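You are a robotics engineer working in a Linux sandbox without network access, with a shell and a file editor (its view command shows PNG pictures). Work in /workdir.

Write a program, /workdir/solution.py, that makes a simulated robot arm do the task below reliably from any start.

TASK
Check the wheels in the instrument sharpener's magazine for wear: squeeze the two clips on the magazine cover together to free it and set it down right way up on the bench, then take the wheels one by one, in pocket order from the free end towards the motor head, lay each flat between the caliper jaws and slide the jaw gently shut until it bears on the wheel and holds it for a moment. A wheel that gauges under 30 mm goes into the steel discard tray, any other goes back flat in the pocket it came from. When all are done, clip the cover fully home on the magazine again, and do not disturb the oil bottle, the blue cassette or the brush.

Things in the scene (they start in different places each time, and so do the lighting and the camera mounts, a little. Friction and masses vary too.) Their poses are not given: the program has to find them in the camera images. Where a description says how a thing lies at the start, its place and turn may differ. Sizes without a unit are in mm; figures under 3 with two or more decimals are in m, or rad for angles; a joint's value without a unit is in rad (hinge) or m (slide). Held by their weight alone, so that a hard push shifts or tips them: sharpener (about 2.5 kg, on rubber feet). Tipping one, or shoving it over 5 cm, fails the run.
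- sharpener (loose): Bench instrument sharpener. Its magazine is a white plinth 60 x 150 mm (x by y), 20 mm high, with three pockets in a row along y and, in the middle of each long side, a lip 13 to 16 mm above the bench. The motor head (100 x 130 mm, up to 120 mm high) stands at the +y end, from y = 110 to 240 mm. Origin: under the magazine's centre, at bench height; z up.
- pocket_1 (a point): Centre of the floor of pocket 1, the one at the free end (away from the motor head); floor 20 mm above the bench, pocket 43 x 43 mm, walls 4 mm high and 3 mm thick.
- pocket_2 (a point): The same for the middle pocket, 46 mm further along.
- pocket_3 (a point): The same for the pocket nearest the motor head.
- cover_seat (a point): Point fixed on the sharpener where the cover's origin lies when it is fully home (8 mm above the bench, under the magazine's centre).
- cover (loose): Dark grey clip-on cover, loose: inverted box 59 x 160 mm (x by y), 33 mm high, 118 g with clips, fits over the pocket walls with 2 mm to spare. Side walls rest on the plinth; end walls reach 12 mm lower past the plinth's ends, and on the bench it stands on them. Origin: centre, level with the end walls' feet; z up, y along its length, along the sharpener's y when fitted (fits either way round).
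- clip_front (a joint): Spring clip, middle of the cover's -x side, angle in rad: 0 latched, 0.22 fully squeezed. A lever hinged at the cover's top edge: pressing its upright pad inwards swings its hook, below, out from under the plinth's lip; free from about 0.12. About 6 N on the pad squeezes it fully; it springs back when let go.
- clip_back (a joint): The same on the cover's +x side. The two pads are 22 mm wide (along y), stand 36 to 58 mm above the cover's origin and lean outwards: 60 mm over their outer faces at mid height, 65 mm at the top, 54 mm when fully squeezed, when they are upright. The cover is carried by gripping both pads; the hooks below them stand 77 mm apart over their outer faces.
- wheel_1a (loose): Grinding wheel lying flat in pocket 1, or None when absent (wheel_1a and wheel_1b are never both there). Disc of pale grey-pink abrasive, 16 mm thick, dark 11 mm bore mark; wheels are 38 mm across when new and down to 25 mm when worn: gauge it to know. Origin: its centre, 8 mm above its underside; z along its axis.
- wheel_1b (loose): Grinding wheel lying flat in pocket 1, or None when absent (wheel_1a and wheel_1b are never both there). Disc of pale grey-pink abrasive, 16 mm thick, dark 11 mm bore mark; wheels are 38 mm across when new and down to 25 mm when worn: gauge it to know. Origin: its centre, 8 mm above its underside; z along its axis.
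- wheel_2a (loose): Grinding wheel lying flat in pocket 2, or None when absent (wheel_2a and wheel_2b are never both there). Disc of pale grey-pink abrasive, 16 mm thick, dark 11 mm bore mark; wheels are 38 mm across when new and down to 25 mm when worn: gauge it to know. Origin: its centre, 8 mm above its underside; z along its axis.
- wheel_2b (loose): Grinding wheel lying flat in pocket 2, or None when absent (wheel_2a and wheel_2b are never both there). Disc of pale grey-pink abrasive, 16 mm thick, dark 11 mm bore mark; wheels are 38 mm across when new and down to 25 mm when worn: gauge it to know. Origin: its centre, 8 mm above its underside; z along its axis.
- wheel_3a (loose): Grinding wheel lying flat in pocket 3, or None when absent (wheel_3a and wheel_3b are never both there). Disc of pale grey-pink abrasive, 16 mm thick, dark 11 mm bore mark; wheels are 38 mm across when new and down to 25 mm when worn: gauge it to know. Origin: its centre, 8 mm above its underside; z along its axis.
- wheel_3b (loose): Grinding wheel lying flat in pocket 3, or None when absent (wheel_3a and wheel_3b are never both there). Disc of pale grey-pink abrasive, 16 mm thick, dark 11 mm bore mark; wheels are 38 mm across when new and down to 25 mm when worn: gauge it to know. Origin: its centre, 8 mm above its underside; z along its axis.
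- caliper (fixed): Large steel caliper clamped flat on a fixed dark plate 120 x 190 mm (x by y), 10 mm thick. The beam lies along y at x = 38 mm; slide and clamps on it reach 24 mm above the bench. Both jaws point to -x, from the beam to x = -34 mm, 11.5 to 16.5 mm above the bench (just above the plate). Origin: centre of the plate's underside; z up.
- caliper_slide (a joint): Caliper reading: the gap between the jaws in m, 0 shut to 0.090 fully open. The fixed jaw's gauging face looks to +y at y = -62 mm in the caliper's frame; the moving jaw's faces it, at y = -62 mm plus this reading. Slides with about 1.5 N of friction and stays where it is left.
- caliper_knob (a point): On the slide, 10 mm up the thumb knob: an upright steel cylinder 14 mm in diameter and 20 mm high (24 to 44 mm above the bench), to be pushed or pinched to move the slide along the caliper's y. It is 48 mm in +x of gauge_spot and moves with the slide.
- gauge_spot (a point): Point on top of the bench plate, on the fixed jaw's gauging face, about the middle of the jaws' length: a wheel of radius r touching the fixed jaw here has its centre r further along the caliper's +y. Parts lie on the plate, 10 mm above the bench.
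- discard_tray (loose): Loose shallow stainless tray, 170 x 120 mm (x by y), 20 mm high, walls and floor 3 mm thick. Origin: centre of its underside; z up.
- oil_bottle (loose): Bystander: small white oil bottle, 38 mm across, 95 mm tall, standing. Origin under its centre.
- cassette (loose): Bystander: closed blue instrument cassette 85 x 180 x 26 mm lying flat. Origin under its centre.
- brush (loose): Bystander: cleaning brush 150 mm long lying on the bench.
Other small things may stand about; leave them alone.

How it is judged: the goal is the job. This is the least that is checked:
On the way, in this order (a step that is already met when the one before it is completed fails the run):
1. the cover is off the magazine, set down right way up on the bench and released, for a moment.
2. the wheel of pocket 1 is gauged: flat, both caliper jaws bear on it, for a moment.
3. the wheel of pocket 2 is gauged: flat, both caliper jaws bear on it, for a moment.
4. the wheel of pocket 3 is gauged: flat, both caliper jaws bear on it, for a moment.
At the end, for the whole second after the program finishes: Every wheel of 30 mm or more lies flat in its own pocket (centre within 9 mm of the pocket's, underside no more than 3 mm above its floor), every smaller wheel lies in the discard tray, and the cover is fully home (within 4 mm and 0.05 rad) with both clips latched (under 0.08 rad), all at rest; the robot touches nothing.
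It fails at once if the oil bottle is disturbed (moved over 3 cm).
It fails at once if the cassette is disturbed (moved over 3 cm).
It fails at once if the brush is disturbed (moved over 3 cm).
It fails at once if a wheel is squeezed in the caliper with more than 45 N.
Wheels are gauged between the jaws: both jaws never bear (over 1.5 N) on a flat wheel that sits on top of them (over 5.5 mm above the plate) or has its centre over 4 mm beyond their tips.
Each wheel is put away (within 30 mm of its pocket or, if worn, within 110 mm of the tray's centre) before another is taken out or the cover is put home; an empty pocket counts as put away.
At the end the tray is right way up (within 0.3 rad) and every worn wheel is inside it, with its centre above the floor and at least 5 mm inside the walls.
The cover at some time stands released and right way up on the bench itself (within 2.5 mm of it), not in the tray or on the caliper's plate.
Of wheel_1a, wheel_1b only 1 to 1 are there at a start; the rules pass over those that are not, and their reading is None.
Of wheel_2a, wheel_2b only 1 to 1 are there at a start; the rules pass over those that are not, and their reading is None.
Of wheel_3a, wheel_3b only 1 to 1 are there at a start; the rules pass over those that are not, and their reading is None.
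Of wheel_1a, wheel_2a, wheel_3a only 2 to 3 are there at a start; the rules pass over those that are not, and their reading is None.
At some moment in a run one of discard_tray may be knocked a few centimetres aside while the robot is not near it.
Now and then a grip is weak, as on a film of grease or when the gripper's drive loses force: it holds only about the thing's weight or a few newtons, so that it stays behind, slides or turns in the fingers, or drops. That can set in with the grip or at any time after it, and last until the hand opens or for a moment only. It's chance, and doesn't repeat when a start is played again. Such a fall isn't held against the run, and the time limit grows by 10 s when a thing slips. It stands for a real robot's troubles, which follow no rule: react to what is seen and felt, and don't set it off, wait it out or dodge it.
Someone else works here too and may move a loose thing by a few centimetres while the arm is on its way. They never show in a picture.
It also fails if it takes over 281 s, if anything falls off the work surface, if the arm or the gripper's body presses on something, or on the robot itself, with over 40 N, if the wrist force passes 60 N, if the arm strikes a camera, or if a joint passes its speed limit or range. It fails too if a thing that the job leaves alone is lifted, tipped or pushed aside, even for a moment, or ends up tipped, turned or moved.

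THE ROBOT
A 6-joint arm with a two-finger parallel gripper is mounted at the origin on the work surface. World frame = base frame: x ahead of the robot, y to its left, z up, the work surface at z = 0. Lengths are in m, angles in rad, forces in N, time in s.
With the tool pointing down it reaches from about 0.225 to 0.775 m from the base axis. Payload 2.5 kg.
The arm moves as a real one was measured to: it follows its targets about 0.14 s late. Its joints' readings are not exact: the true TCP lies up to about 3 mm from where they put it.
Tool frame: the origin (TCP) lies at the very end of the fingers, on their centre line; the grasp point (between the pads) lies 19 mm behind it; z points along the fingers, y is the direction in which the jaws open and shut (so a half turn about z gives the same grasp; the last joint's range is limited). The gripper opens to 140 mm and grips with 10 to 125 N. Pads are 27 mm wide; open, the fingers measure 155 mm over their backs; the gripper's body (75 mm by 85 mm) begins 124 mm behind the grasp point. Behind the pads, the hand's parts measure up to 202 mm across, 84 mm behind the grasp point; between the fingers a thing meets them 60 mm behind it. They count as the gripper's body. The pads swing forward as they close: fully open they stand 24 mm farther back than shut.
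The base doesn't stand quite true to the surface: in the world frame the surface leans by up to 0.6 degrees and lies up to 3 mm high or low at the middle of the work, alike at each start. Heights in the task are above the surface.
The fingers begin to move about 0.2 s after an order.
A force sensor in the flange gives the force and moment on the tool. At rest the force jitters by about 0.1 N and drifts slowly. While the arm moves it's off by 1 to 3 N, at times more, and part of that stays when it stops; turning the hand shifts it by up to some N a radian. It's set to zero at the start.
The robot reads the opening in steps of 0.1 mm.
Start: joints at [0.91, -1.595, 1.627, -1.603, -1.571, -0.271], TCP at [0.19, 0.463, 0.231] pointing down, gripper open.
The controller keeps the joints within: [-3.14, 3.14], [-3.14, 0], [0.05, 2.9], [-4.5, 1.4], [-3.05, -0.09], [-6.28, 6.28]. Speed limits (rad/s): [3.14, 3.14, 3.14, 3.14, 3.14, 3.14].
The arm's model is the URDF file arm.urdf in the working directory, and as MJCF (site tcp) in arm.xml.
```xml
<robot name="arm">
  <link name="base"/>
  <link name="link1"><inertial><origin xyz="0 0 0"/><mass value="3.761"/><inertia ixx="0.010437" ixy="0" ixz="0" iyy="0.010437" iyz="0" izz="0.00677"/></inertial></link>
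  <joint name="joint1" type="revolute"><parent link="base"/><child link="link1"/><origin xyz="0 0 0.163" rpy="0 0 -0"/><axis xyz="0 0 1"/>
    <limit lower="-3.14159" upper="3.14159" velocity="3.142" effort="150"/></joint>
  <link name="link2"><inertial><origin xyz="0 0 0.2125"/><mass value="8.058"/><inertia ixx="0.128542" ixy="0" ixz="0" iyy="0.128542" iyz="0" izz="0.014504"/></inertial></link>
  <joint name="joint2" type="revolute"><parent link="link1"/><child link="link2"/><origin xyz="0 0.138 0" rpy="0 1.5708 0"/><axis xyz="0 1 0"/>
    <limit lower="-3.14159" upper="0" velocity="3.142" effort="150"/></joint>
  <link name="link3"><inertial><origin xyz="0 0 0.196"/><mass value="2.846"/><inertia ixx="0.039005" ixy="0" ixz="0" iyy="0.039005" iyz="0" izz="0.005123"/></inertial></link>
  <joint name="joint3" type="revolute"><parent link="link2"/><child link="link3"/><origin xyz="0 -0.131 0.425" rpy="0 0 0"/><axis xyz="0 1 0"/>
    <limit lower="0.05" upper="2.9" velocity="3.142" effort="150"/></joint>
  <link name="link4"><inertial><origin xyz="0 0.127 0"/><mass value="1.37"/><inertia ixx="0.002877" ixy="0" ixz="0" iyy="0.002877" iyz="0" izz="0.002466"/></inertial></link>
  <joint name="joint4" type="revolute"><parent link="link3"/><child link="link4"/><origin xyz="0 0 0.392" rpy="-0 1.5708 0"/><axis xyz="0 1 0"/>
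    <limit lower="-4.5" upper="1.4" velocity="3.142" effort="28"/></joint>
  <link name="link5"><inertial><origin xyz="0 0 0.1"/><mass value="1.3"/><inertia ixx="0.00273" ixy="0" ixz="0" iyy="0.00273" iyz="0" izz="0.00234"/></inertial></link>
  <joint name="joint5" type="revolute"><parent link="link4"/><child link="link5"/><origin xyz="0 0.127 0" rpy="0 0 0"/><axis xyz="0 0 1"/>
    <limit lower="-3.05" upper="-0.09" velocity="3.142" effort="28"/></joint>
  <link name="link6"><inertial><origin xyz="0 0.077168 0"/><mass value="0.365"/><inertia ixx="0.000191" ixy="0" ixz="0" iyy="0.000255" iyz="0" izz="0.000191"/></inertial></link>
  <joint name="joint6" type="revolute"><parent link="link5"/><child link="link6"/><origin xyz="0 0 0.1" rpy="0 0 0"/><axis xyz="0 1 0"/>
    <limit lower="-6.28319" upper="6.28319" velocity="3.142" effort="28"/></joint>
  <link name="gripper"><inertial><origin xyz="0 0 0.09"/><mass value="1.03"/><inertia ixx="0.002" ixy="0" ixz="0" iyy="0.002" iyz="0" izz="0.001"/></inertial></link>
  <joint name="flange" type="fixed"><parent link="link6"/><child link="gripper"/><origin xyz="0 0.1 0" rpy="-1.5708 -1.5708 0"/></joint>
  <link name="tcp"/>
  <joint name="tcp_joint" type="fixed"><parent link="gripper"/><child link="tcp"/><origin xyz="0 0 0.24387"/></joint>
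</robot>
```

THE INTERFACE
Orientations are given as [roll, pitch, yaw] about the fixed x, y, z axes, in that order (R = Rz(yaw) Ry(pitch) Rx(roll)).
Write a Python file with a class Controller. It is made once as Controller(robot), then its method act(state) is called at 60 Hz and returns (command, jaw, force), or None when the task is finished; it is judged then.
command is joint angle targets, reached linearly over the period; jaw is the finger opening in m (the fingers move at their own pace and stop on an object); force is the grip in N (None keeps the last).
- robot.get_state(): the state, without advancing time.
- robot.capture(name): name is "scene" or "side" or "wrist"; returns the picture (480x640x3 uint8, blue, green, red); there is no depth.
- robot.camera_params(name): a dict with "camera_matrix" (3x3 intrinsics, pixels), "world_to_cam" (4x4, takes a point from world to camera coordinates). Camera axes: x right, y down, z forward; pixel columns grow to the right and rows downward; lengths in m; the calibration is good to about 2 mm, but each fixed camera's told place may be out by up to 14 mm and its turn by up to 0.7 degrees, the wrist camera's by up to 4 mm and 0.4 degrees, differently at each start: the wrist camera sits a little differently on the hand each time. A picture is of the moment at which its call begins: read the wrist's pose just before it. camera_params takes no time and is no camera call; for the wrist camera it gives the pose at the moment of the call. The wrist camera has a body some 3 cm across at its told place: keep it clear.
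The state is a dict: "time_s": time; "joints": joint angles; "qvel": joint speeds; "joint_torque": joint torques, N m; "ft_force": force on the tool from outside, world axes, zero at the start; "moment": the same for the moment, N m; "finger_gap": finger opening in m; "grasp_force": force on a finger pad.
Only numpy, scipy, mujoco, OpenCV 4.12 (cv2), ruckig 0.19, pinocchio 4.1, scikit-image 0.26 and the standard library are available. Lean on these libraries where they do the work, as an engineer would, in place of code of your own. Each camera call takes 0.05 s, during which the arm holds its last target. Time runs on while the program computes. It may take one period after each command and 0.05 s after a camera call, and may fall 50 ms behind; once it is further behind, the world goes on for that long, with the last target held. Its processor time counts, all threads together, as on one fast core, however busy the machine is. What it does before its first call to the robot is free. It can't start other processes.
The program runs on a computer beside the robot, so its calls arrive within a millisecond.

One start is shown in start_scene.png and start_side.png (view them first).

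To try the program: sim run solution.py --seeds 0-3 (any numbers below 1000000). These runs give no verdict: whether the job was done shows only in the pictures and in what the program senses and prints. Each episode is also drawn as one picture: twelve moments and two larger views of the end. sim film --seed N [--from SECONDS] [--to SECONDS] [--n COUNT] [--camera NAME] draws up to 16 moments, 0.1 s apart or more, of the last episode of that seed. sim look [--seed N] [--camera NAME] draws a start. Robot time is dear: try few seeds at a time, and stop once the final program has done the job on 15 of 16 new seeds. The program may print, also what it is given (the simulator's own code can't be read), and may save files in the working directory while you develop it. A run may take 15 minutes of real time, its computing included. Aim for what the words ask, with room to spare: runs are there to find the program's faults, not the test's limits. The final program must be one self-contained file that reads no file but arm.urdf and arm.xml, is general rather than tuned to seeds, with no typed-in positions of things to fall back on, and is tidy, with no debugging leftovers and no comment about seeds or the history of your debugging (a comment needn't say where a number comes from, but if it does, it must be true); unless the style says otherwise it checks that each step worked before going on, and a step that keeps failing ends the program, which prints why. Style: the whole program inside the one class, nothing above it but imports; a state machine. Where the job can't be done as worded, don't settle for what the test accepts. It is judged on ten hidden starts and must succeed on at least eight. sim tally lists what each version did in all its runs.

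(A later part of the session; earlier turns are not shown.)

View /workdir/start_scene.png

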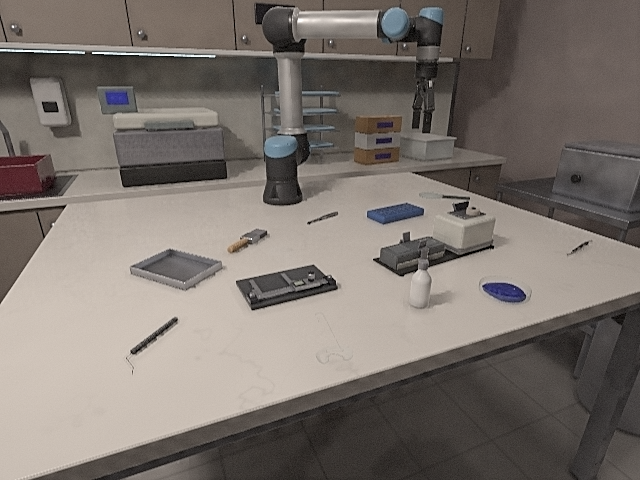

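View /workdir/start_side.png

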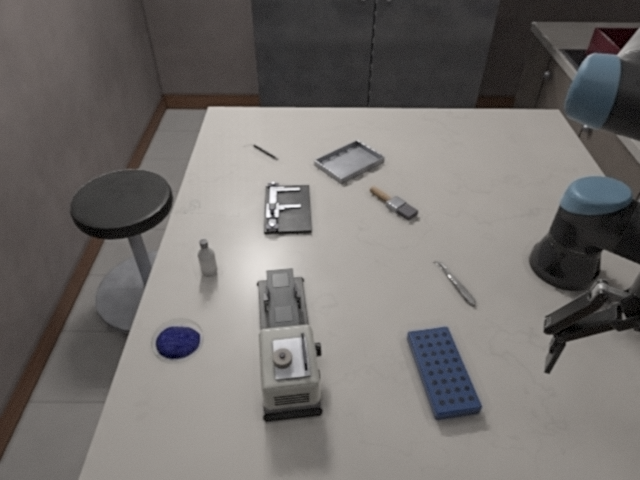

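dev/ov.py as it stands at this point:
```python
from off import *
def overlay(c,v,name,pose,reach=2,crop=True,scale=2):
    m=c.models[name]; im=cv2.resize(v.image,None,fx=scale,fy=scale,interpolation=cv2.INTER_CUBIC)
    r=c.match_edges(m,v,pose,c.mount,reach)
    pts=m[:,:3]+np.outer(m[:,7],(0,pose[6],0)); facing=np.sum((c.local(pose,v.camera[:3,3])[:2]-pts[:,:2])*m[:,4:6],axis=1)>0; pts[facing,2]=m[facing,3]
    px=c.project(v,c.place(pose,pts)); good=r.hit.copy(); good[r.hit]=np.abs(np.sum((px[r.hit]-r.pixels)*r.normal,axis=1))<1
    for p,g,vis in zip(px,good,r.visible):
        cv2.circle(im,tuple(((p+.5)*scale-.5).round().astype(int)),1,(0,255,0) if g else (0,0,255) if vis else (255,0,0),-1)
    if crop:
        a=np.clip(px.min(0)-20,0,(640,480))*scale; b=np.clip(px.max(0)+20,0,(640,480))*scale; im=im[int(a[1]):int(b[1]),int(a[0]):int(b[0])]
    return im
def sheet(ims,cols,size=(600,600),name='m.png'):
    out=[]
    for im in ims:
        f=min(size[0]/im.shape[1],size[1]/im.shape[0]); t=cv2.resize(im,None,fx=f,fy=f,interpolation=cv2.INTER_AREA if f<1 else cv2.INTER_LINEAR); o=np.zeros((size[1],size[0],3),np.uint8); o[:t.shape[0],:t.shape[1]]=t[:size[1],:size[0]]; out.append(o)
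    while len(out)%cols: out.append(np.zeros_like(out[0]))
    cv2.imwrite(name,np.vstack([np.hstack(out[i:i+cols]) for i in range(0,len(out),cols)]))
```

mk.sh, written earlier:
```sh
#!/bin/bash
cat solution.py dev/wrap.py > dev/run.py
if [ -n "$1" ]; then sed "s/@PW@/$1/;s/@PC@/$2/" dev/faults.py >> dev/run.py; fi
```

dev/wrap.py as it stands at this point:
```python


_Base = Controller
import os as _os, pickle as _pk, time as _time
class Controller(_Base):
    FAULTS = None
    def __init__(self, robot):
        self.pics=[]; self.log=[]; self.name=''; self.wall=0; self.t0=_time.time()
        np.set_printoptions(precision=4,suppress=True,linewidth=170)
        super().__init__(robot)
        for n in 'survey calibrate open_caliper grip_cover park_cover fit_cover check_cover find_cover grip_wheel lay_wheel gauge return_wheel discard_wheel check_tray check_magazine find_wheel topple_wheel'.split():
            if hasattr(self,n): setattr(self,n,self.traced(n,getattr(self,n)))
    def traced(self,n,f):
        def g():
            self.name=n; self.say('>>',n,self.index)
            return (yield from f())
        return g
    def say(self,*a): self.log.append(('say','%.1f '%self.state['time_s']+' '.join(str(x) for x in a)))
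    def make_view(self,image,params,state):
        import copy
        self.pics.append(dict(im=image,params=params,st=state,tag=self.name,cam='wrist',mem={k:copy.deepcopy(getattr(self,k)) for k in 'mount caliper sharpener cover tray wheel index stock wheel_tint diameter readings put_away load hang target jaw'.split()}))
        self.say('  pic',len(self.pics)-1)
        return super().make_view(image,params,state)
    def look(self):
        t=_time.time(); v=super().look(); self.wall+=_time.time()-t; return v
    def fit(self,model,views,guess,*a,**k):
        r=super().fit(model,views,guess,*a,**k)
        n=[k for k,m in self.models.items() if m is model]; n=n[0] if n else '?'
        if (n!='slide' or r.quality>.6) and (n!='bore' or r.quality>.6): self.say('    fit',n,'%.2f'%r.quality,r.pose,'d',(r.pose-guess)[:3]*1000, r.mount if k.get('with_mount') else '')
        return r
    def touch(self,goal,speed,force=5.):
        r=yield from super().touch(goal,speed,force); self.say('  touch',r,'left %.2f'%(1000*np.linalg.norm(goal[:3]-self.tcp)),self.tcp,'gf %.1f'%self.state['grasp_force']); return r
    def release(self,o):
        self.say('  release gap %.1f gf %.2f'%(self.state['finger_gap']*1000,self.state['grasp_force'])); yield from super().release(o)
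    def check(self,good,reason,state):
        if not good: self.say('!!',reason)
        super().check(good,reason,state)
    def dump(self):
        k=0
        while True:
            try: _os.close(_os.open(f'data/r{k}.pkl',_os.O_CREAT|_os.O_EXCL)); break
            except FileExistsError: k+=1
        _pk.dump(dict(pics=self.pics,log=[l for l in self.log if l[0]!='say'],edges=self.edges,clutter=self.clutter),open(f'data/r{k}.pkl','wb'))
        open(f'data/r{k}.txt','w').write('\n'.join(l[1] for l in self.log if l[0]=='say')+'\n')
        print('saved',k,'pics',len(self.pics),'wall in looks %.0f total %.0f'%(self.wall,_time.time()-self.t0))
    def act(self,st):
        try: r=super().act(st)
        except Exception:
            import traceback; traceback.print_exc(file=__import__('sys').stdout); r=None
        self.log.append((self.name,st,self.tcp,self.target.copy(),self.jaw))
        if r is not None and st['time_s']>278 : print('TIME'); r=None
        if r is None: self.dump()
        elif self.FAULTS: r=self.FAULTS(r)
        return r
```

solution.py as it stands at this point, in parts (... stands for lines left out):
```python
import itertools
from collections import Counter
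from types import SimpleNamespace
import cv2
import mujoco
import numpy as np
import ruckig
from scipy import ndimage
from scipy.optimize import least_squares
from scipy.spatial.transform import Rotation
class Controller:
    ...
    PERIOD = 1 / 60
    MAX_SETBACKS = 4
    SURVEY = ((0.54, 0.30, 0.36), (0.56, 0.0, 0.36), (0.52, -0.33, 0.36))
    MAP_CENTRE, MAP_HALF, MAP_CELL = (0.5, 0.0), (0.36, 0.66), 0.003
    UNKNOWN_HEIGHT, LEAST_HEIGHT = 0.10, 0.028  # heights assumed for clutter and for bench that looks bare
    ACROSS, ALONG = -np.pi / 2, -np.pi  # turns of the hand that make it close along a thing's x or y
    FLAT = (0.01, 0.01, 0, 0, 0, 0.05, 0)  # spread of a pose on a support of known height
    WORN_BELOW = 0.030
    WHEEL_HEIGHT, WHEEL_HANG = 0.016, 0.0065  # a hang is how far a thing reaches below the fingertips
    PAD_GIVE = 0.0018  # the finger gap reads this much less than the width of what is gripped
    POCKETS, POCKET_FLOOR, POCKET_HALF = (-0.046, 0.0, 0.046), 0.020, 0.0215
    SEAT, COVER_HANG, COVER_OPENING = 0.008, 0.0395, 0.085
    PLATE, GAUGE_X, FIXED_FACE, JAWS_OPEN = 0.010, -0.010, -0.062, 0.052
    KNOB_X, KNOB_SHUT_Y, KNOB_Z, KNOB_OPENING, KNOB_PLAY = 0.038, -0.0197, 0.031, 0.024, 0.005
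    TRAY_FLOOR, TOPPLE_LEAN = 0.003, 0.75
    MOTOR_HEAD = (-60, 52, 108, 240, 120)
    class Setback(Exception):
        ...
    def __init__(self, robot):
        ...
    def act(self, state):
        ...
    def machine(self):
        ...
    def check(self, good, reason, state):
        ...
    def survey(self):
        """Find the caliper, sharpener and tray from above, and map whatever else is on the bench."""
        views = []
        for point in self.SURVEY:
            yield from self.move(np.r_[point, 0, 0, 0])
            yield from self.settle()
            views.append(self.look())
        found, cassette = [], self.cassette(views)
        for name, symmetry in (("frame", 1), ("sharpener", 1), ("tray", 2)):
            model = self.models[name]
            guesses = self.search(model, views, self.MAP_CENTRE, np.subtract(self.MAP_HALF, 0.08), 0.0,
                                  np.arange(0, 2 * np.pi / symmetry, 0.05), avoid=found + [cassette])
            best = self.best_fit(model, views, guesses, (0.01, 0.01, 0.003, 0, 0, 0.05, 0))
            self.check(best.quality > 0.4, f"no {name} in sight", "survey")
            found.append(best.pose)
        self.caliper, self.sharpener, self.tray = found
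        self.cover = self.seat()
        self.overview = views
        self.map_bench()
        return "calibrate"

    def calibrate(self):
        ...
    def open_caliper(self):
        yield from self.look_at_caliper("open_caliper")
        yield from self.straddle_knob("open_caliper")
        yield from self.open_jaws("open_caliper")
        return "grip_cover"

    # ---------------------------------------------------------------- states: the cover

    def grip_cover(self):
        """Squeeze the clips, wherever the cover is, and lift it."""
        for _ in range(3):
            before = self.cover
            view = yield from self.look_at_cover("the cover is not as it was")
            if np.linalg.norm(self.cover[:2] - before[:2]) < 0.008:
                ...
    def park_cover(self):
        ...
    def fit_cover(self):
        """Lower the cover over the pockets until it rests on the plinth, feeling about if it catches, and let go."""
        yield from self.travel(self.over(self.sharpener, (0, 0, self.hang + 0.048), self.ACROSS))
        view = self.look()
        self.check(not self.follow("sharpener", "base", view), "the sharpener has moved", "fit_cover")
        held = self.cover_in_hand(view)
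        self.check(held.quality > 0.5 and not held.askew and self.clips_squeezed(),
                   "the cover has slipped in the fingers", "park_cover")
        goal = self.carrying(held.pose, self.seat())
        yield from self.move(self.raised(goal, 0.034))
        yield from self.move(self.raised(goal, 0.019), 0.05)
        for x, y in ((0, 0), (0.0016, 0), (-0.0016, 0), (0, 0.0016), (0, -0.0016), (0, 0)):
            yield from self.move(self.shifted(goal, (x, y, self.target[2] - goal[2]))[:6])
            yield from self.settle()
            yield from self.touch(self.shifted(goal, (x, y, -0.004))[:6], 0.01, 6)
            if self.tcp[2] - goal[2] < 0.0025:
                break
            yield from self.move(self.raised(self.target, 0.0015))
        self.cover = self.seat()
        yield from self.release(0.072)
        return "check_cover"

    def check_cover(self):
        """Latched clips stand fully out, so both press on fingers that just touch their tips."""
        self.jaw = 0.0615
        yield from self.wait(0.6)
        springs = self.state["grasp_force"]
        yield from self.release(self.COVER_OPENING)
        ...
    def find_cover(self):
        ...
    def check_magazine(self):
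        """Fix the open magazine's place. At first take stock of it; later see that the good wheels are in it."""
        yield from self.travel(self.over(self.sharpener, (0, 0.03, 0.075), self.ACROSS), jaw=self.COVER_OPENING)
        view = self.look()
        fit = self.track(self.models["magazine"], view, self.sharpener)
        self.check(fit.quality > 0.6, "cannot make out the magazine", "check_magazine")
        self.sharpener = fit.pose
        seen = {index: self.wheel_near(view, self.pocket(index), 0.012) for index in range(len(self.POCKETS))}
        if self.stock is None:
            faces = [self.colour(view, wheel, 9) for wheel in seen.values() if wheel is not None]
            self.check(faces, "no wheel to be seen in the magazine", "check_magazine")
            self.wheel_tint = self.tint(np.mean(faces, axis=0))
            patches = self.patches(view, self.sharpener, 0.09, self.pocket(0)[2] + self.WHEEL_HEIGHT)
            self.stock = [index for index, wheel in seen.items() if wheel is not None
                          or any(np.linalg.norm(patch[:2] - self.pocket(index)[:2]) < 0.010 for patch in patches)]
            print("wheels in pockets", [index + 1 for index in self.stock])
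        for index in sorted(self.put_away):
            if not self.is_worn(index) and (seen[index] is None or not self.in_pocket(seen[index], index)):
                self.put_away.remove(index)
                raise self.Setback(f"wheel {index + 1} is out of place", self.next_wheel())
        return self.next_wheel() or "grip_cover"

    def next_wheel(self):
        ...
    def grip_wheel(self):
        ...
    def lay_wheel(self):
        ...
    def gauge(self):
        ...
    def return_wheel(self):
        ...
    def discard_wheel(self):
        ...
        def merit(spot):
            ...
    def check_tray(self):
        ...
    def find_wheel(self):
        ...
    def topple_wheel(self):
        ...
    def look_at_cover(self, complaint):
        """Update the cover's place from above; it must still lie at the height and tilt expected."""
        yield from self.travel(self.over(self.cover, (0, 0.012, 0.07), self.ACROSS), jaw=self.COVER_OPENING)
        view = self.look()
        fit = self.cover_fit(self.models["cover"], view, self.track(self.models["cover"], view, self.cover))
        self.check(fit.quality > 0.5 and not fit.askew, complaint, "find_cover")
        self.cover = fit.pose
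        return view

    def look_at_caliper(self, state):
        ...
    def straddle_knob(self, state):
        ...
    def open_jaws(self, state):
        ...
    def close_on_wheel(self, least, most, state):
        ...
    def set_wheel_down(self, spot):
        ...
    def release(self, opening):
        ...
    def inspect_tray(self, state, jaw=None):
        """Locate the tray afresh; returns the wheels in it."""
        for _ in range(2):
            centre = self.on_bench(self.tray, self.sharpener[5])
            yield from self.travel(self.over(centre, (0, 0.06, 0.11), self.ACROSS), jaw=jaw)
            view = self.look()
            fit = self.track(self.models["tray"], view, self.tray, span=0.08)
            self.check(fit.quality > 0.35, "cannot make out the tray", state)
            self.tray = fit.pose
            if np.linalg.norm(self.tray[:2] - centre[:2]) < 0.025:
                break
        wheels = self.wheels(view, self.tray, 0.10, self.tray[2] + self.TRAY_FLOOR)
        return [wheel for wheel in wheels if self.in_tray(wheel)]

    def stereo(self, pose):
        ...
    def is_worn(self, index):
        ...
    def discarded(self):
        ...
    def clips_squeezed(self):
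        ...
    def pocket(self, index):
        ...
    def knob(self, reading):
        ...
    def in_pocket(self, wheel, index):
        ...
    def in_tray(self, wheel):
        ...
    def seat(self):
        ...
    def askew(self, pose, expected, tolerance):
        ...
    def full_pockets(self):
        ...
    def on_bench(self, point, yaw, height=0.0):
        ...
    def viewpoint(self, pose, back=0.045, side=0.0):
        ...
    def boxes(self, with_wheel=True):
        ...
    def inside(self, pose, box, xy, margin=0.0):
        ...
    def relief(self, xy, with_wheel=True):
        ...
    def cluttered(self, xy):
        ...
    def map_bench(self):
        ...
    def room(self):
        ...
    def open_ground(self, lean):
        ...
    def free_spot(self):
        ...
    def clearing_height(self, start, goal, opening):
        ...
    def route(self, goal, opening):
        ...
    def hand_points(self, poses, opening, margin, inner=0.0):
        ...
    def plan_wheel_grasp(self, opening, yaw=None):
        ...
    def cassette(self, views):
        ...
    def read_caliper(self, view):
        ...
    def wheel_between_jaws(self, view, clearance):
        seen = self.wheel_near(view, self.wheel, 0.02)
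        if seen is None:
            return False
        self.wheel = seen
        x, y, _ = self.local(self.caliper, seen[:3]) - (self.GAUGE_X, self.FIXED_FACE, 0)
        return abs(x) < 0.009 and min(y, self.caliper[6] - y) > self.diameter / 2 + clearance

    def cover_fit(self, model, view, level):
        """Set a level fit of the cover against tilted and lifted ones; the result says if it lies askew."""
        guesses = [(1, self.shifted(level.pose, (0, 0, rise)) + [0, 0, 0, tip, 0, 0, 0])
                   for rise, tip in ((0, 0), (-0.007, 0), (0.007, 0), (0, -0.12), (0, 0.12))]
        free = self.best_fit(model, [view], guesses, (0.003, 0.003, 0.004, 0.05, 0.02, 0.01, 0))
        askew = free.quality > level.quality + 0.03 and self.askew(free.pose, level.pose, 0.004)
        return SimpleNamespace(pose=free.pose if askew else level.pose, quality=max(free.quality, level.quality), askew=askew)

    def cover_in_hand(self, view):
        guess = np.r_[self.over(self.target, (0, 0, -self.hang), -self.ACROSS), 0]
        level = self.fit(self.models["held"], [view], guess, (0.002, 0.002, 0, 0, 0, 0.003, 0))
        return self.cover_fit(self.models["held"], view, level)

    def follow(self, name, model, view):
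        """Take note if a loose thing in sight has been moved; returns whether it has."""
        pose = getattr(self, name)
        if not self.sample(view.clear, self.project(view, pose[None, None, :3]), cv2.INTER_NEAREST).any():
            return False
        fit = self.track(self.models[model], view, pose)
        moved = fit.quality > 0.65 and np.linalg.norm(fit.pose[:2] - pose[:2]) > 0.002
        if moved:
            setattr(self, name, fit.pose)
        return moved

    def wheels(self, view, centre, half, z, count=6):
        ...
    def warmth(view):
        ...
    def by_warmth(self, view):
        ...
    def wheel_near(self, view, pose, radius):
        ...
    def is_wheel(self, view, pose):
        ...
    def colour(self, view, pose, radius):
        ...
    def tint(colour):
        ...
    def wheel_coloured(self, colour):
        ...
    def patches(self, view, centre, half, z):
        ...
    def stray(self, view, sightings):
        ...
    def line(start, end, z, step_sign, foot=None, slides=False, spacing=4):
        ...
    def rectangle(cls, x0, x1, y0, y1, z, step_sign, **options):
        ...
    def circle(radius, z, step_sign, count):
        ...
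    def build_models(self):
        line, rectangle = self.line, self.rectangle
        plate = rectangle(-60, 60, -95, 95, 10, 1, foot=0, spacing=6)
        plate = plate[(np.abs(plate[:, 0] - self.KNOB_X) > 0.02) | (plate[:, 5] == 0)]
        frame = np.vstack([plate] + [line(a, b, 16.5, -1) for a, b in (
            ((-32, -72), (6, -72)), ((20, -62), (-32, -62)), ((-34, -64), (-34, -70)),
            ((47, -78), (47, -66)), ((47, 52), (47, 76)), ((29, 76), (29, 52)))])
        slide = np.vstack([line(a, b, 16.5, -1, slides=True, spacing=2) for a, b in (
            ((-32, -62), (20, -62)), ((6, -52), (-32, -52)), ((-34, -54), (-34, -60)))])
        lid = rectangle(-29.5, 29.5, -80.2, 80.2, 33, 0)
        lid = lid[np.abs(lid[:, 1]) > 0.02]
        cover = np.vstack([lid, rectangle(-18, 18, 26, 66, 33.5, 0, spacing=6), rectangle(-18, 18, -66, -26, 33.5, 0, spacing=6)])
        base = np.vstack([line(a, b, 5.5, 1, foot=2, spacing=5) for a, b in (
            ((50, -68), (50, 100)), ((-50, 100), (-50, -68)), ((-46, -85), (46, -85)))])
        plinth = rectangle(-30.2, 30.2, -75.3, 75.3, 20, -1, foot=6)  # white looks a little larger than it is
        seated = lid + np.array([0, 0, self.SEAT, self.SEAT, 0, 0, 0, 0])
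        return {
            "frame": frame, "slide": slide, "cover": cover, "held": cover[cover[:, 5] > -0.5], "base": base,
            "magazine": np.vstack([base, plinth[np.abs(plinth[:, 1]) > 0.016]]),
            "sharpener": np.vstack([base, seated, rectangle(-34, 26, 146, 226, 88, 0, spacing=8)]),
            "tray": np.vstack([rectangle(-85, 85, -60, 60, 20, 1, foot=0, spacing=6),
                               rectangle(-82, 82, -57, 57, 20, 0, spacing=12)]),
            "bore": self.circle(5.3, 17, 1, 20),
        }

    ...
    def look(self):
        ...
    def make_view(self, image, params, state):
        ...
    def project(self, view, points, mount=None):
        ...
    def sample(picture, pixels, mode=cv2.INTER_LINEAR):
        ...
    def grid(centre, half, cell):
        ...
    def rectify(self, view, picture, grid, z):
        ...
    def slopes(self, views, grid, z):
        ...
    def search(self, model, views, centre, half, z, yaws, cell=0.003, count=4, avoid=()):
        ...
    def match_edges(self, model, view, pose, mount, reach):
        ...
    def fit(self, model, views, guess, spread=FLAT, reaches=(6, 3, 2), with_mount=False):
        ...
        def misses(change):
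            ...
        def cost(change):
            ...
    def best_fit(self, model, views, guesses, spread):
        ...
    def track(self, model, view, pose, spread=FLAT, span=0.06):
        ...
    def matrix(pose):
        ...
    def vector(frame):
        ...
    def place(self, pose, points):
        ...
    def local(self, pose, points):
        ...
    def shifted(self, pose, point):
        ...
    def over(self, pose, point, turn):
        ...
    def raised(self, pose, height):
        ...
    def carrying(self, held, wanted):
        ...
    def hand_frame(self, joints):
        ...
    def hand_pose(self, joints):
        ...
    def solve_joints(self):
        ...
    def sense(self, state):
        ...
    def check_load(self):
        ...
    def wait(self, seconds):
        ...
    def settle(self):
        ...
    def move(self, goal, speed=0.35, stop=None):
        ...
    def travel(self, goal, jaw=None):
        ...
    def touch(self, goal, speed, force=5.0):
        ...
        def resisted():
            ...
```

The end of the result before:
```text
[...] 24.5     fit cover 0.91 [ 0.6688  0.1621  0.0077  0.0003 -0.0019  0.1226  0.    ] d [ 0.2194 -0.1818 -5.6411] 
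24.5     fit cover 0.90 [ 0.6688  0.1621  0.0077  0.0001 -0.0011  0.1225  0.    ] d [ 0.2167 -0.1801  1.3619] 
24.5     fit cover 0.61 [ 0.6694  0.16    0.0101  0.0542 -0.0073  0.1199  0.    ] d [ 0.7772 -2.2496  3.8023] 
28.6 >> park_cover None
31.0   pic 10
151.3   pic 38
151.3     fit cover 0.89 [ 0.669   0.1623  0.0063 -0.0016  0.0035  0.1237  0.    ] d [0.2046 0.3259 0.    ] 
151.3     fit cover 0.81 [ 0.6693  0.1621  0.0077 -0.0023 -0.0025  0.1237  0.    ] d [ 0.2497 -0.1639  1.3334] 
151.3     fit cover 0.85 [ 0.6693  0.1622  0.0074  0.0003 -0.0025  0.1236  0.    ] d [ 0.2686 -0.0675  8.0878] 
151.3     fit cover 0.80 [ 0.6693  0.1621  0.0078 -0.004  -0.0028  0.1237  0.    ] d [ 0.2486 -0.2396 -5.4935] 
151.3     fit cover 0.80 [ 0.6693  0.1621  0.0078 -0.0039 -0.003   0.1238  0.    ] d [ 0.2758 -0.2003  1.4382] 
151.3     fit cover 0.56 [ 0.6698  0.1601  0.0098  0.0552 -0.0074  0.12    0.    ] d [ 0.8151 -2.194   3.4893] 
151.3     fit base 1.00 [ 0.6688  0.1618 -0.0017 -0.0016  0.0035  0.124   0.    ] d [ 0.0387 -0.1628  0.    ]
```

```bash
cd /workdir && cat > dev/t21.py <<'E'
from ov import *
ims=[]
for k,tag in ((12,'park_cover'),(12,'fit_cover'),(10,'fit_cover'),(13,'park_cover'),(13,'fit_cover'),(11,'fit_cover')):
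    i=[i for i,p in enumerate(run(k)['pics']) if p['tag']==tag][0]
    c,v=at(k,i); guess = np.r_[c.over(c.target, (0, 0, -c.hang), -c.ACROSS), 0]
    f=c.fit(c.models['cover'],[v],guess,(0.002, 0.002, 0.001, 0, 0, 0.003, 0)); print(f.quality,(f.pose-guess)[:3]*1000)
    v.image=cv2.convertScaleAbs(v.image,alpha=1.8)
    ims.append(overlay(c,v,'cover',f.pose))
sheet(ims,6,(330,800))
E
python3 dev/t21.py
```

View /workdir/m.png

```text
0.7659574468085106 [-0.0824 -0.6532  0.5025]
0.723404255319149 [ 0.0034 -0.8567 -0.0439]
0.7777777777777778 [-0.218  -1.0231  1.6599]
0.7076923076923077 [ 0.0498 -0.5357  0.9698]
0.7692307692307693 [-0.1306 -0.3151  0.2881]
0.6170212765957447 [ 0.0605 -0.3066 -0.1695]
```

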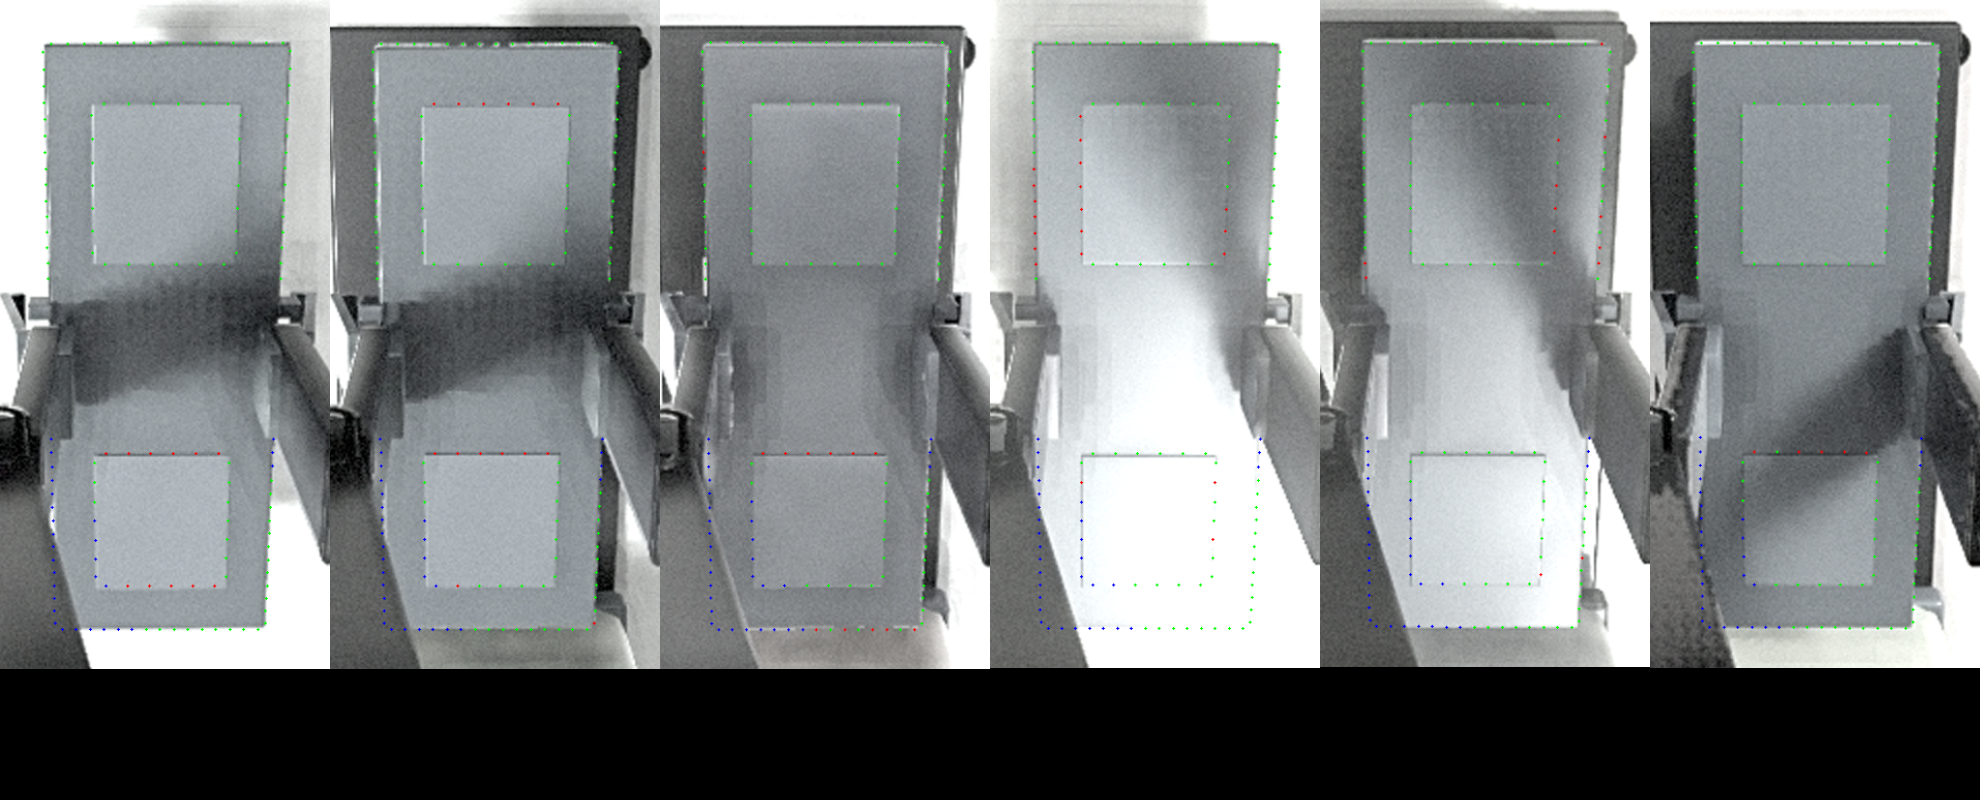

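```bash
cd /workdir && cat > dev/t22.py <<'E'
from ov import *
R=Controller.rectangle
def mk(sign,end=80.2):
    lid=R(-29.5,29.5,-end,end,33,0); lid=lid[np.abs(lid[:,1])>.02]
    return np.vstack([lid,R(-18,18,26,66,33.5,sign,spacing=6),R(-18,18,-66,-26,33.5,sign,spacing=6)])
V={'held':mk(0)[mk(0)[:,5]>-.5],'full':mk(0),'neg':mk(-1),'neg80':mk(-1,80)}
def test(c,m,v,guess):
    level=c.fit(m,[v],guess,(0.002,0.002,0,0,0,0.003,0))
    fs=[c.fit(m,[v],c.shifted(level.pose,(0,0,r))+[0,0,0,t,0,0,0],(0.003,0.003,0.004,0.05,0.02,0.01,0)) for r,t in ((0,0),(-.007,0),(.007,0),(0,-.12),(0,.12))]
    ok=max([level.quality]+[f.quality for f in fs if not c.askew(f.pose,level.pose,.004)]); bad=max([0]+[f.quality for f in fs if c.askew(f.pose,level.pose,.004)])
    return level,ok,bad
for k in (0,2,3,4,5,8,9,10,11,12,13):
    for i,p in enumerate(run(k)['pics']):
        if p['tag'] in('park_cover','fit_cover') and p['mem']['load']=='cover':
            c,v=at(k,i); guess=np.r_[c.over(c.target,(0,0,-c.hang),-c.ACROSS),0]; out=[]
            for n,m in V.items():
                l,ok,bad=test(c,m,v,guess); d=c.local(guess,l.pose[:3])*1000
                s='%s L%.2f ok%.2f bad%.2f y%+.1f'%(n,l.quality,ok,bad,d[1])
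                if n=='neg':
                    for roll,dz in ((.08,0),(-.08,0),(.15,0),(0,.006)):
                        g=np.r_[c.vector(c.matrix(guess)@c.matrix(np.r_[0,0,.047+dz,roll,0,0])@c.matrix(np.r_[0,0,-.047,0,0,0])),0]
                        _,ok,bad=test(c,m,v,g); s+=' (%.2f %.2f)'%(ok,bad)
                out.append(s)
            print(k,i,p['tag'][:4],' | '.join(out))
E
python3 dev/t22.py
```

```text
0 10 park held L0.78 ok0.78 bad0.00 y-0.8 | full L0.67 ok0.82 bad0.00 y-0.5 | neg L0.67 ok0.80 bad0.00 y-0.5 (0.47 0.78) (0.55 0.80) (0.39 0.80) (0.47 0.80) | neg80 L0.71 ok0.71 bad0.00 y-0.7
0 44 fit_ held L0.86 ok0.89 bad0.44 y-0.2 | full L0.80 ok0.80 bad0.53 y-0.2 | neg L0.80 ok0.80 bad0.53 y-0.2 (0.62 0.62) (0.30 0.62) (0.41 0.60) (0.42 0.67) | neg80 L0.88 ok0.88 bad0.60 y-0.2
0 45 fit_ held L0.61 ok0.98 bad0.76 y+0.9 | full L0.42 ok0.64 bad0.87 y-0.2 | neg L0.29 ok0.91 bad0.87 y-0.1 (0.71 0.91) (0.45 0.89) (0.34 0.68) (0.56 0.89) | neg80 L0.38 ok0.78 bad0.80 y-0.0
2 13 park held L0.75 ok0.85 bad0.00 y-0.9 | full L0.85 ok0.89 bad0.00 y-1.0 | neg L0.80 ok0.80 bad0.00 y-1.0 (0.72 0.85) (0.51 0.78) (0.49 0.72) (0.47 0.78) | neg80 L0.72 ok0.78 bad0.00 y-1.0
3 13 park held L0.72 ok0.72 bad0.83 y-0.4 | full L0.73 ok0.87 bad0.00 y-0.3 | neg L0.71 ok0.78 bad0.00 y-0.3 (0.59 0.82) (0.53 0.76) (0.50 0.78) (0.45 0.78) | neg80 L0.71 ok0.76 bad0.24 y-0.4
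4 13 park held L0.83 ok0.83 bad0.00 y-0.4 | full L0.98 ok0.98 bad0.00 y-0.1 | neg L0.98 ok0.98 bad0.00 y-0.1 (0.68 0.96) (0.50 0.96) (0.41 0.96) (0.48 0.96) | neg80 L0.96 ok0.98 bad0.29 y-0.2
5 10 park held L0.95 ok0.95 bad0.00 y-0.2 | full L0.91 ok0.91 bad0.00 y-0.6 | neg L0.78 ok0.80 bad0.00 y-0.4 (0.71 0.80) (0.60 0.76) (0.52 0.76) (0.57 0.80) | neg80 L0.78 ok0.80 bad0.00 y-0.1
5 41 fit_ held L0.83 ok0.83 bad0.00 y-0.2 | full L0.87 ok0.89 bad0.00 y-0.2 | neg L0.87 ok0.89 bad0.00 y-0.1 (0.47 0.89) (0.43 0.80) (0.36 0.89) (0.33 0.84) | neg80 L0.88 ok0.89 bad0.00 y-0.3
8 13 park held L0.78 ok0.78 bad0.00 y-0.3 | full L0.87 ok0.91 bad0.00 y-0.1 | neg L0.87 ok0.91 bad0.00 y-0.1 (0.62 0.91) (0.60 0.89) (0.34 0.91) (0.45 0.93) | neg80 L0.84 ok0.98 bad0.00 y-0.2
8 39 fit_ held L0.78 ok0.78 bad0.78 y-0.7 | full L0.69 ok0.87 bad0.22 y-0.1 | neg L0.69 ok0.87 bad0.00 y-0.1 (0.68 0.82) (0.54 0.78) (0.45 0.82) (0.43 0.73) | neg80 L0.76 ok0.84 bad0.00 y-0.3
9 10 park held L0.82 ok0.94 bad0.76 y-0.4 | full L0.82 ok0.89 bad0.00 y-0.5 | neg L0.77 ok0.77 bad0.20 y-0.4 (0.55 0.77) (0.51 0.77) (0.46 0.77) (0.45 0.77) | neg80 L0.77 ok0.77 bad0.00 y-0.5
9 41 fit_ held L0.86 ok0.88 bad0.67 y-0.2 | full L0.84 ok0.84 bad0.64 y+0.1 | neg L0.86 ok0.86 bad0.48 y+0.0 (0.60 0.84) (0.44 0.66) (0.40 0.80) (0.45 0.66) | neg80 L0.84 ok0.89 bad0.48 y-0.1
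10 10 park held L0.94 ok0.94 bad0.47 y-0.4 | full L0.82 ok0.89 bad0.00 y-0.5 | neg L0.82 ok0.89 bad0.00 y-0.5 (0.62 0.89) (0.45 0.89) (0.40 0.87) (0.36 0.89) | neg80 L0.80 ok0.89 bad0.00 y-0.5
10 29 fit_ held L0.44 ok0.72 bad0.70 y-0.3 | full L0.78 ok0.84 bad0.00 y-0.9 | neg L0.51 ok0.84 bad0.00 y-1.0 (0.42 0.84) (0.53 0.82) (0.36 0.84) (0.84 0.57) | neg80 L0.53 ok0.78 bad0.60 y-0.9
11 10 park held L0.98 ok1.00 bad0.00 y-0.3 | full L0.87 ok0.87 bad0.00 y-0.2 | neg L0.87 ok0.87 bad0.00 y-0.2 (0.73 0.87) (0.53 0.87) (0.40 0.89) (0.36 0.87) | neg80 L0.87 ok0.87 bad0.00 y-0.3
11 30 fit_ held L1.00 ok1.00 bad0.00 y-0.3 | full L0.68 ok0.68 bad0.51 y-0.3 | neg L0.64 ok0.66 bad0.51 y-0.3 (0.70 0.85) (0.43 0.66) (0.47 0.85) (0.40 0.83) | neg80 L0.85 ok0.85 bad0.51 y-0.2
12 10 park held L0.75 ok0.75 bad0.85 y-0.5 | full L0.77 ok0.77 bad0.36 y-0.6 | neg L0.77 ok0.77 bad0.36 y-0.6 (0.65 0.83) (0.56 0.77) (0.38 0.83) (0.49 0.83) | neg80 L0.66 ok0.79 bad0.36 y-0.6
12 37 fit_ held L0.95 ok0.95 bad0.90 y-0.8 | full L0.72 ok0.83 bad0.51 y-0.9 | neg L0.72 ok0.83 bad0.51 y-0.9 (0.56 0.83) (0.43 0.83) (0.43 0.77) (0.33 0.81) | neg80 L0.66 ok0.79 bad0.51 y-0.7
13 10 park held L0.85 ok0.89 bad0.00 y+0.1 | full L0.82 ok0.88 bad0.00 y-0.3 | neg L0.76 ok0.80 bad0.00 y-0.3 (0.64 0.80) (0.55 0.77) (0.39 0.80) (0.48 0.77) | neg80 L0.42 ok0.72 bad0.36 y-0.3
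13 37 fit_ held L0.80 ok0.86 bad0.75 y-0.1 | full L0.83 ok0.83 bad0.77 y-0.2 | neg L0.78 ok0.80 bad0.68 y-0.2 (0.57 0.80) (0.54 0.66) (0.31 0.78) (0.52 0.66) | neg80 L0.78 ok0.78 bad0.68 y-0.2
```

```bash
cd /workdir && python3 - <<'E'
s=open('solution.py').read()
old=s[s.index('    def cover_fit('):s.index('    def follow(')]
s=s.replace(old,'''    def cover_fit(self, view, level):
        """Set a level fit of the cover against tilted and lifted ones; the result says if it lies askew."""
        guesses = [self.shifted(level.pose, (0, 0, rise)) + [0, 0, 0, tip, 0, 0, 0]
                   for rise, tip in ((0, 0), (-0.007, 0), (0.007, 0), (0, -0.12), (0, 0.12))]
        spread = (0.003, 0.003, 0.004, 0.05, 0.02, 0.01, 0)
        fits = [level] + [self.fit(self.models["cover"], [view], guess, spread) for guess in guesses]
        best = max(fits, key=lambda fit: fit.quality - 0.05 * self.askew(fit.pose, level.pose, 0.004))
        askew = self.askew(best.pose, level.pose, 0.004)
        return SimpleNamespace(pose=best.pose if askew else level.pose, quality=best.quality, askew=askew)

    def cover_in_hand(self, view):
        guess = np.r_[self.over(self.target, (0, 0, -self.hang), -self.ACROSS), 0]
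        return self.cover_fit(view, self.fit(self.models["cover"], [view], guess, (0.002, 0.002, 0, 0, 0, 0.003, 0)))

''')
s=s.replace('''self.cover_fit(self.models["cover"], view, self.track(''','''self.cover_fit(view, self.track(''')
s=s.replace('''"cover": cover, "held": cover[cover[:, 5] > -0.5], "base": base,''','''"cover": cover, "base": base,''')
s=s.replace('''            "tray": np.vstack([rectangle(-85, 85, -60, 60, 20, 1, foot=0, spacing=6),
                               rectangle(-82, 82, -57, 57, 20, 0, spacing=12)]),''','''            "tray": np.vstack([rectangle(-85, 85, -60, 60, 20, 0, foot=0, spacing=12),
                               rectangle(-83, 83, -58, 58, 20, 1, spacing=6)]),''')
s=s.replace('self.tray, span=0.08)','self.tray, span=0.11)')
s=s.replace('best.quality > 0.4, f"no {name}','best.quality > 0.35, f"no {name}')
s=s.replace('fit.quality > 0.6, "cannot make out the magazine"','fit.quality > 0.5, "cannot make out the magazine"')
open('solution.py','w').write(s)
E
cat > dev/t23.py <<'E'
from ov import *
for k in (0,2,3,4,5,8,9,10,11,12,13):
    out=[]
    for i,p in enumerate(run(k)['pics']):
        if p['tag'] in('park_cover','fit_cover','grip_cover','check_cover'):
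            c,v=at(k,i)
            f=c.cover_in_hand(v) if c.load else c.cover_fit(v,c.track(c.models['cover'],v,c.cover))
            out.append('%d %s%s %.2f%s'%(i,p['tag'][:3],'*' if c.load else '',f.quality,' ASKEW' if f.askew else ''))
    print(k,' | '.join(out))
E
python3 dev/t23.py; grep -n -A3 'pic 45' data/r0.txt | cut -c1-140; grep -n -B6 'pic 45' data/r0.txt | cut -c1-140
```

```text
0 9 gri 0.98 | 10 par* 0.82 | 11 par 0.81 | 43 gri 0.83 | 44 fit* 0.80 | 45 fit* 0.87 ASKEW | 46 che 0.98
2 9 gri 0.89 | 12 gri 0.87 | 13 par* 0.89 | 14 par 0.94
3 9 gri 0.96 | 12 gri 0.81 | 13 par* 0.87 | 14 par 0.78
4 9 gri 0.96 | 12 gri 1.00 | 13 par* 0.98 | 14 par 0.87
5 9 gri 0.89 | 10 par* 0.91 | 11 par 0.87 | 40 gri 0.92 | 41 fit* 0.89 | 42 che 0.93
8 9 gri 0.96 | 12 gri 0.97 | 13 par* 0.91 | 14 par 0.89 | 38 gri 0.96 | 39 fit* 0.87 | 40 che 0.96
9 9 gri 0.93 | 10 par* 0.89 | 11 par 0.94 | 40 gri 0.95 | 41 fit* 0.84 | 42 che 0.85
10 9 gri 0.98 | 10 par* 0.89 | 11 par 0.93 | 28 gri 0.91 | 29 fit* 0.84 | 30 che 1.00
11 9 gri 0.98 | 10 par* 0.87 | 11 par 0.95 | 29 gri 0.92 | 30 fit* 0.68 | 31 che 1.00
12 9 gri 1.00 | 10 par* 0.77 | 11 par 0.85 | 36 gri 0.85 | 37 fit* 0.83 | 38 che 1.00
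13 9 gri 0.91 | 10 par* 0.88 | 11 par 0.97 | 36 gri 0.98 | 37 fit* 0.83 | 38 che 0.89
267:157.1   pic 45
268-157.1     fit held 0.94 [ 0.5503  0.0406  0.0084  0.0018 -0.0001 -0.2137  0.    ] d [-0.1659  0.6501 -0.4518] 
269-157.1   release gap 51.6 gf 30.31
270-157.6 >> check_cover 2
261-151.8   touch False left 0.10 [0.4194 0.084  0.0536] gf 30.0
262-151.8 >> fit_cover 2
263-153.5   pic 44
264-153.5     fit base 0.87 [ 0.5498  0.0402  0.0002 -0.0034  0.0015 -0.2125  0.    ] d [ 0.1038 -0.1468 -0.7434] 
265-153.5     fit held 0.89 [ 0.5493  0.0409  0.0484  0.0069  0.0019 -0.2155  0.    ] d [-0.2044  0.3672 -0.385 ] 
266-157.1   touch True left 3.41 [0.5506 0.0405 0.0484] gf 30.3
267:157.1   pic 45
```

```bash
cd /workdir && sed -i "s/n=\[k for k,m/n=[k for k,m/" dev/wrap.py && cat > dev/seat.py <<'E'

_W = Controller
class Controller(_W):
    MAX_SETBACKS=20
    tests=[('x',.003),('y',.003),('x',-.0055),('y',-.006),('tilt',.15),('tilt',-.3)]
    armed=True
    def check_magazine(self):
        yield from super().check_magazine()
        self.stock=[]; self.index=None; self.wheel=None
        return 'grip_cover'
    def carrying(self,held,wanted):
        g=super().carrying(held,wanted)
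        if self.name=='fit_cover' and self.armed and self.tests[0][0] in 'xy':
            k,d=self.tests[0]; self.armed=False; print('%.1f TEST'%self.state['time_s'],k,d); self.say('TEST',k,d)
            g[:3]+=self.matrix(wanted)[:3,'xy'.index(k)]*d
        return g
    def grip_cover(self):
        self.tilt=0
        if self.stock is not None and self.armed and self.tests[0][0]=='tilt':
            self.armed=False; self.tilt=self.tests[0][1]; print('%.1f TEST'%self.state['time_s'],'tilt',self.tilt); self.say('TEST tilt')
        r=yield from super().grip_cover()
        self.tilt=0
        return r
    tilt=0
    def over(self,pose,point,turn):
        g=super().over(pose,point,turn)
        if self.tilt and pose is self.cover and point[1]==0:
            g=self.vector(self.matrix(g)@self.matrix(np.r_[0,0,.008,0,self.tilt,0])@self.matrix(np.r_[0,0,-.008,0,0,0]))
        return g
    def raised(self,pose,h):
        if self.tilt: return np.r_[pose[:2],pose[2]+h,pose[3:6]]
        return super().raised(pose,h)
    def check_cover(self):
        r=yield from super().check_cover()
        print('%.1f home'%self.state['time_s'])
        self.tests=self.tests[1:]; self.armed=True
        return 'grip_cover' if self.tests else r
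E
dev/mk.sh && cat dev/seat.py >> dev/run.py && time sim run dev/run.py --seeds 10; grep -E '>>|!!|TEST|touch|release' data/r14.txt | cut -c1-120 | tail -n +12
```

```text
seed 10: ran (172.8 s, 5.42 s of it while the program computed)
  peaks (forces smoothed over 0.04 s; joint_speed as a share of its limit): {'wrist_N': 14.02, 'joint_speed': 0.58}; upsets: ['discard_tray knocked at 55.2 s']
  printed:
    wheels in pockets [2, 3]
    42.1 s, fit_cover: the sharpener has moved
    42.8 s, fit_cover: the sharpener has moved
    43.4 s, fit_cover: the sharpener has moved
    43.9 TEST x 0.003
    56.0 home
    61.9 s, fit_cover: the sharpener has moved
    62.5 s, fit_cover: the sharpener has moved
    63.1 s, fit_cover: the sharpener has moved
    63.6 s, fit_cover: the sharpener has moved
    64.3 s, fit_cover: the sharpener has moved
    64.9 s, fit_cover: the sharpener has moved
    65.4 TEST y 0.003
    72.8 home
    78.7 TEST x -0.0055
    92.2 home
    98.1 TEST y -0.006
    112.3 home
    112.3 TEST tilt 0.15
    118.7 s, fit_cover: the cover has slipped in the fingers
    140.7 home
    140.7 TEST tilt -0.3
    147.6 s, fit_cover: the cover has slipped in the fingers
    171.2 home
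    171.2 s: job done
    saved 14 pics 50 wall in looks 15 total 317
seed 10 drawn, picture: /workdir/pics/film_25_10.png
1 run
32.2   release gap 51.6 gf 30.32
33.8 >> check_magazine None
35.1 >> grip_cover None
38.4   touch False left 0.07 [0.4791 0.1443 0.0382] gf 0.0
40.3   touch False left 0.17 [0.479  0.1443 0.053 ] gf 30.0
40.3 >> fit_cover None
42.1 !! the sharpener has moved
42.1 >> fit_cover None
42.8 !! the sharpener has moved
42.8 >> fit_cover None
43.4 !! the sharpener has moved
43.4 >> fit_cover None
43.9 TEST x 0.003
47.0   touch True left 8.62 [0.6105 0.1787 0.0516] gf 30.3
48.1   touch True left 8.62 [0.6108 0.1772 0.0516] gf 30.3
49.4   touch True left 8.65 [0.6103 0.1804 0.0516] gf 30.3
50.5   touch True left 8.51 [0.6115 0.179  0.0515] gf 30.2
52.2   touch True left 4.69 [0.6089 0.1785 0.0477] gf 30.6
52.2   release gap 51.6 gf 30.62
52.7 >> check_cover None
53.3   release gap 61.6 gf 2.04
56.0 >> grip_cover None
59.1   touch False left 0.02 [0.6062 0.1781 0.046 ] gf 0.0
61.0   touch False left 0.19 [0.6061 0.1781 0.0608] gf 30.0
61.0 >> fit_cover None
61.9 !! the sharpener has moved
61.9 >> fit_cover None
62.5 !! the sharpener has moved
62.5 >> fit_cover None
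63.1 !! the sharpener has moved
63.1 >> fit_cover None
63.6 !! the sharpener has moved
63.6 >> fit_cover None
64.3 !! the sharpener has moved
64.3 >> fit_cover None
64.9 !! the sharpener has moved
64.9 >> fit_cover None
65.4 TEST y 0.003
68.9   touch True left 4.39 [0.6072 0.1809 0.0473] gf 30.4
68.9   release gap 51.6 gf 30.36
69.3 >> check_cover None
69.9   release gap 61.6 gf 2.04
72.8 >> grip_cover None
75.9   touch False left 0.06 [0.607  0.1807 0.046 ] gf 0.0
77.9   touch False left 0.18 [0.6069 0.1807 0.0608] gf 30.0
77.9 >> fit_cover None
78.7 TEST x -0.0055
81.7   touch True left 10.26 [0.6022 0.1777 0.0532] gf 30.1
82.9   touch True left 10.28 [0.6024 0.1761 0.0533] gf 30.1
84.2   touch True left 10.28 [0.6019 0.1792 0.0533] gf 30.1
85.6   touch True left 8.26 [0.6038 0.1779 0.0512] gf 30.2
86.9   touch True left 8.26 [0.6013 0.1775 0.0512] gf 30.2
88.1   touch True left 8.26 [0.6023 0.1777 0.0512] gf 30.8
88.3   release gap 51.6 gf 30.59
88.8 >> check_cover None
89.4   release gap 61.5 gf 1.99
92.2 >> grip_cover None
95.3   touch False left 0.08 [0.6056 0.1783 0.0461] gf 0.0
97.2   touch False left 0.16 [0.6056 0.1783 0.0608] gf 30.0
97.2 >> fit_cover None
98.1 TEST y -0.006
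100.8   touch True left 14.64 [0.6085 0.1728 0.0576] gf 30.2
102.1   touch True left 13.45 [0.6088 0.1712 0.0564] gf 30.2
104.5   touch True left 6.59 [0.6079 0.1753 0.0495] gf 30.3
105.7   touch True left 6.95 [0.6093 0.1743 0.0498] gf 30.5
107.0   touch True left 7.06 [0.6067 0.1737 0.0499] gf 30.4
108.2   touch True left 6.96 [0.6083 0.174  0.0498] gf 30.4
108.4   release gap 51.6 gf 30.23
108.8 >> check_cover None
109.5   release gap 61.5 gf 2.04
112.3 >> grip_cover None
112.3 TEST tilt
115.7   touch False left 0.05 [0.6074 0.1769 0.0461] gf 0.0
117.7   touch False left 0.14 [0.6074 0.1768 0.0609] gf 30.0
117.7 >> fit_cover None
118.7 !! the cover has slipped in the fingers
118.7 >> park_cover None
123.1   touch True left 8.32 [0.4795 0.1456 0.0395] gf 30.2
123.1   release gap 51.6 gf 30.23
125.1 >> check_magazine None
126.4 >> grip_cover None
129.7   touch False left 0.06 [0.4789 0.1439 0.0384] gf 0.0
131.7   touch False left 0.15 [0.4788 0.1439 0.0533] gf 30.0
131.7 >> fit_cover None
137.0   touch True left 4.90 [0.6072 0.1774 0.0479] gf 30.2
137.0   release gap 51.6 gf 30.25
137.4 >> check_cover None
138.0   release gap 61.6 gf 2.04
140.7 >> grip_cover None
140.7 TEST tilt
144.3   touch False left 0.04 [0.6072 0.1753 0.0464] gf 0.0
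146.3   touch False left 0.22 [0.6072 0.1753 0.0611] gf 30.0
146.3 >> fit_cover None
147.6 !! the cover has slipped in the fingers
147.6 >> park_cover None
153.2   touch True left 5.66 [0.4806 0.1408 0.0394] gf 30.5
153.2   release gap 51.6 gf 30.50
155.5 >> check_magazine None
156.8 >> grip_cover None
160.1   touch False left 0.07 [0.4793 0.1436 0.0366] gf 0.0
162.1   touch False left 0.14 [0.4792 0.1436 0.0515] gf 30.0
162.1 >> fit_cover None
167.5   touch True left 3.07 [0.6074 0.1777 0.046 ] gf 30.3
167.5   release gap 51.7 gf 30.28
167.9 >> check_cover None
168.5   release gap 61.6 gf 2.04

real	5m26.053s
user	0m0.028s
sys	0m0.012s
```

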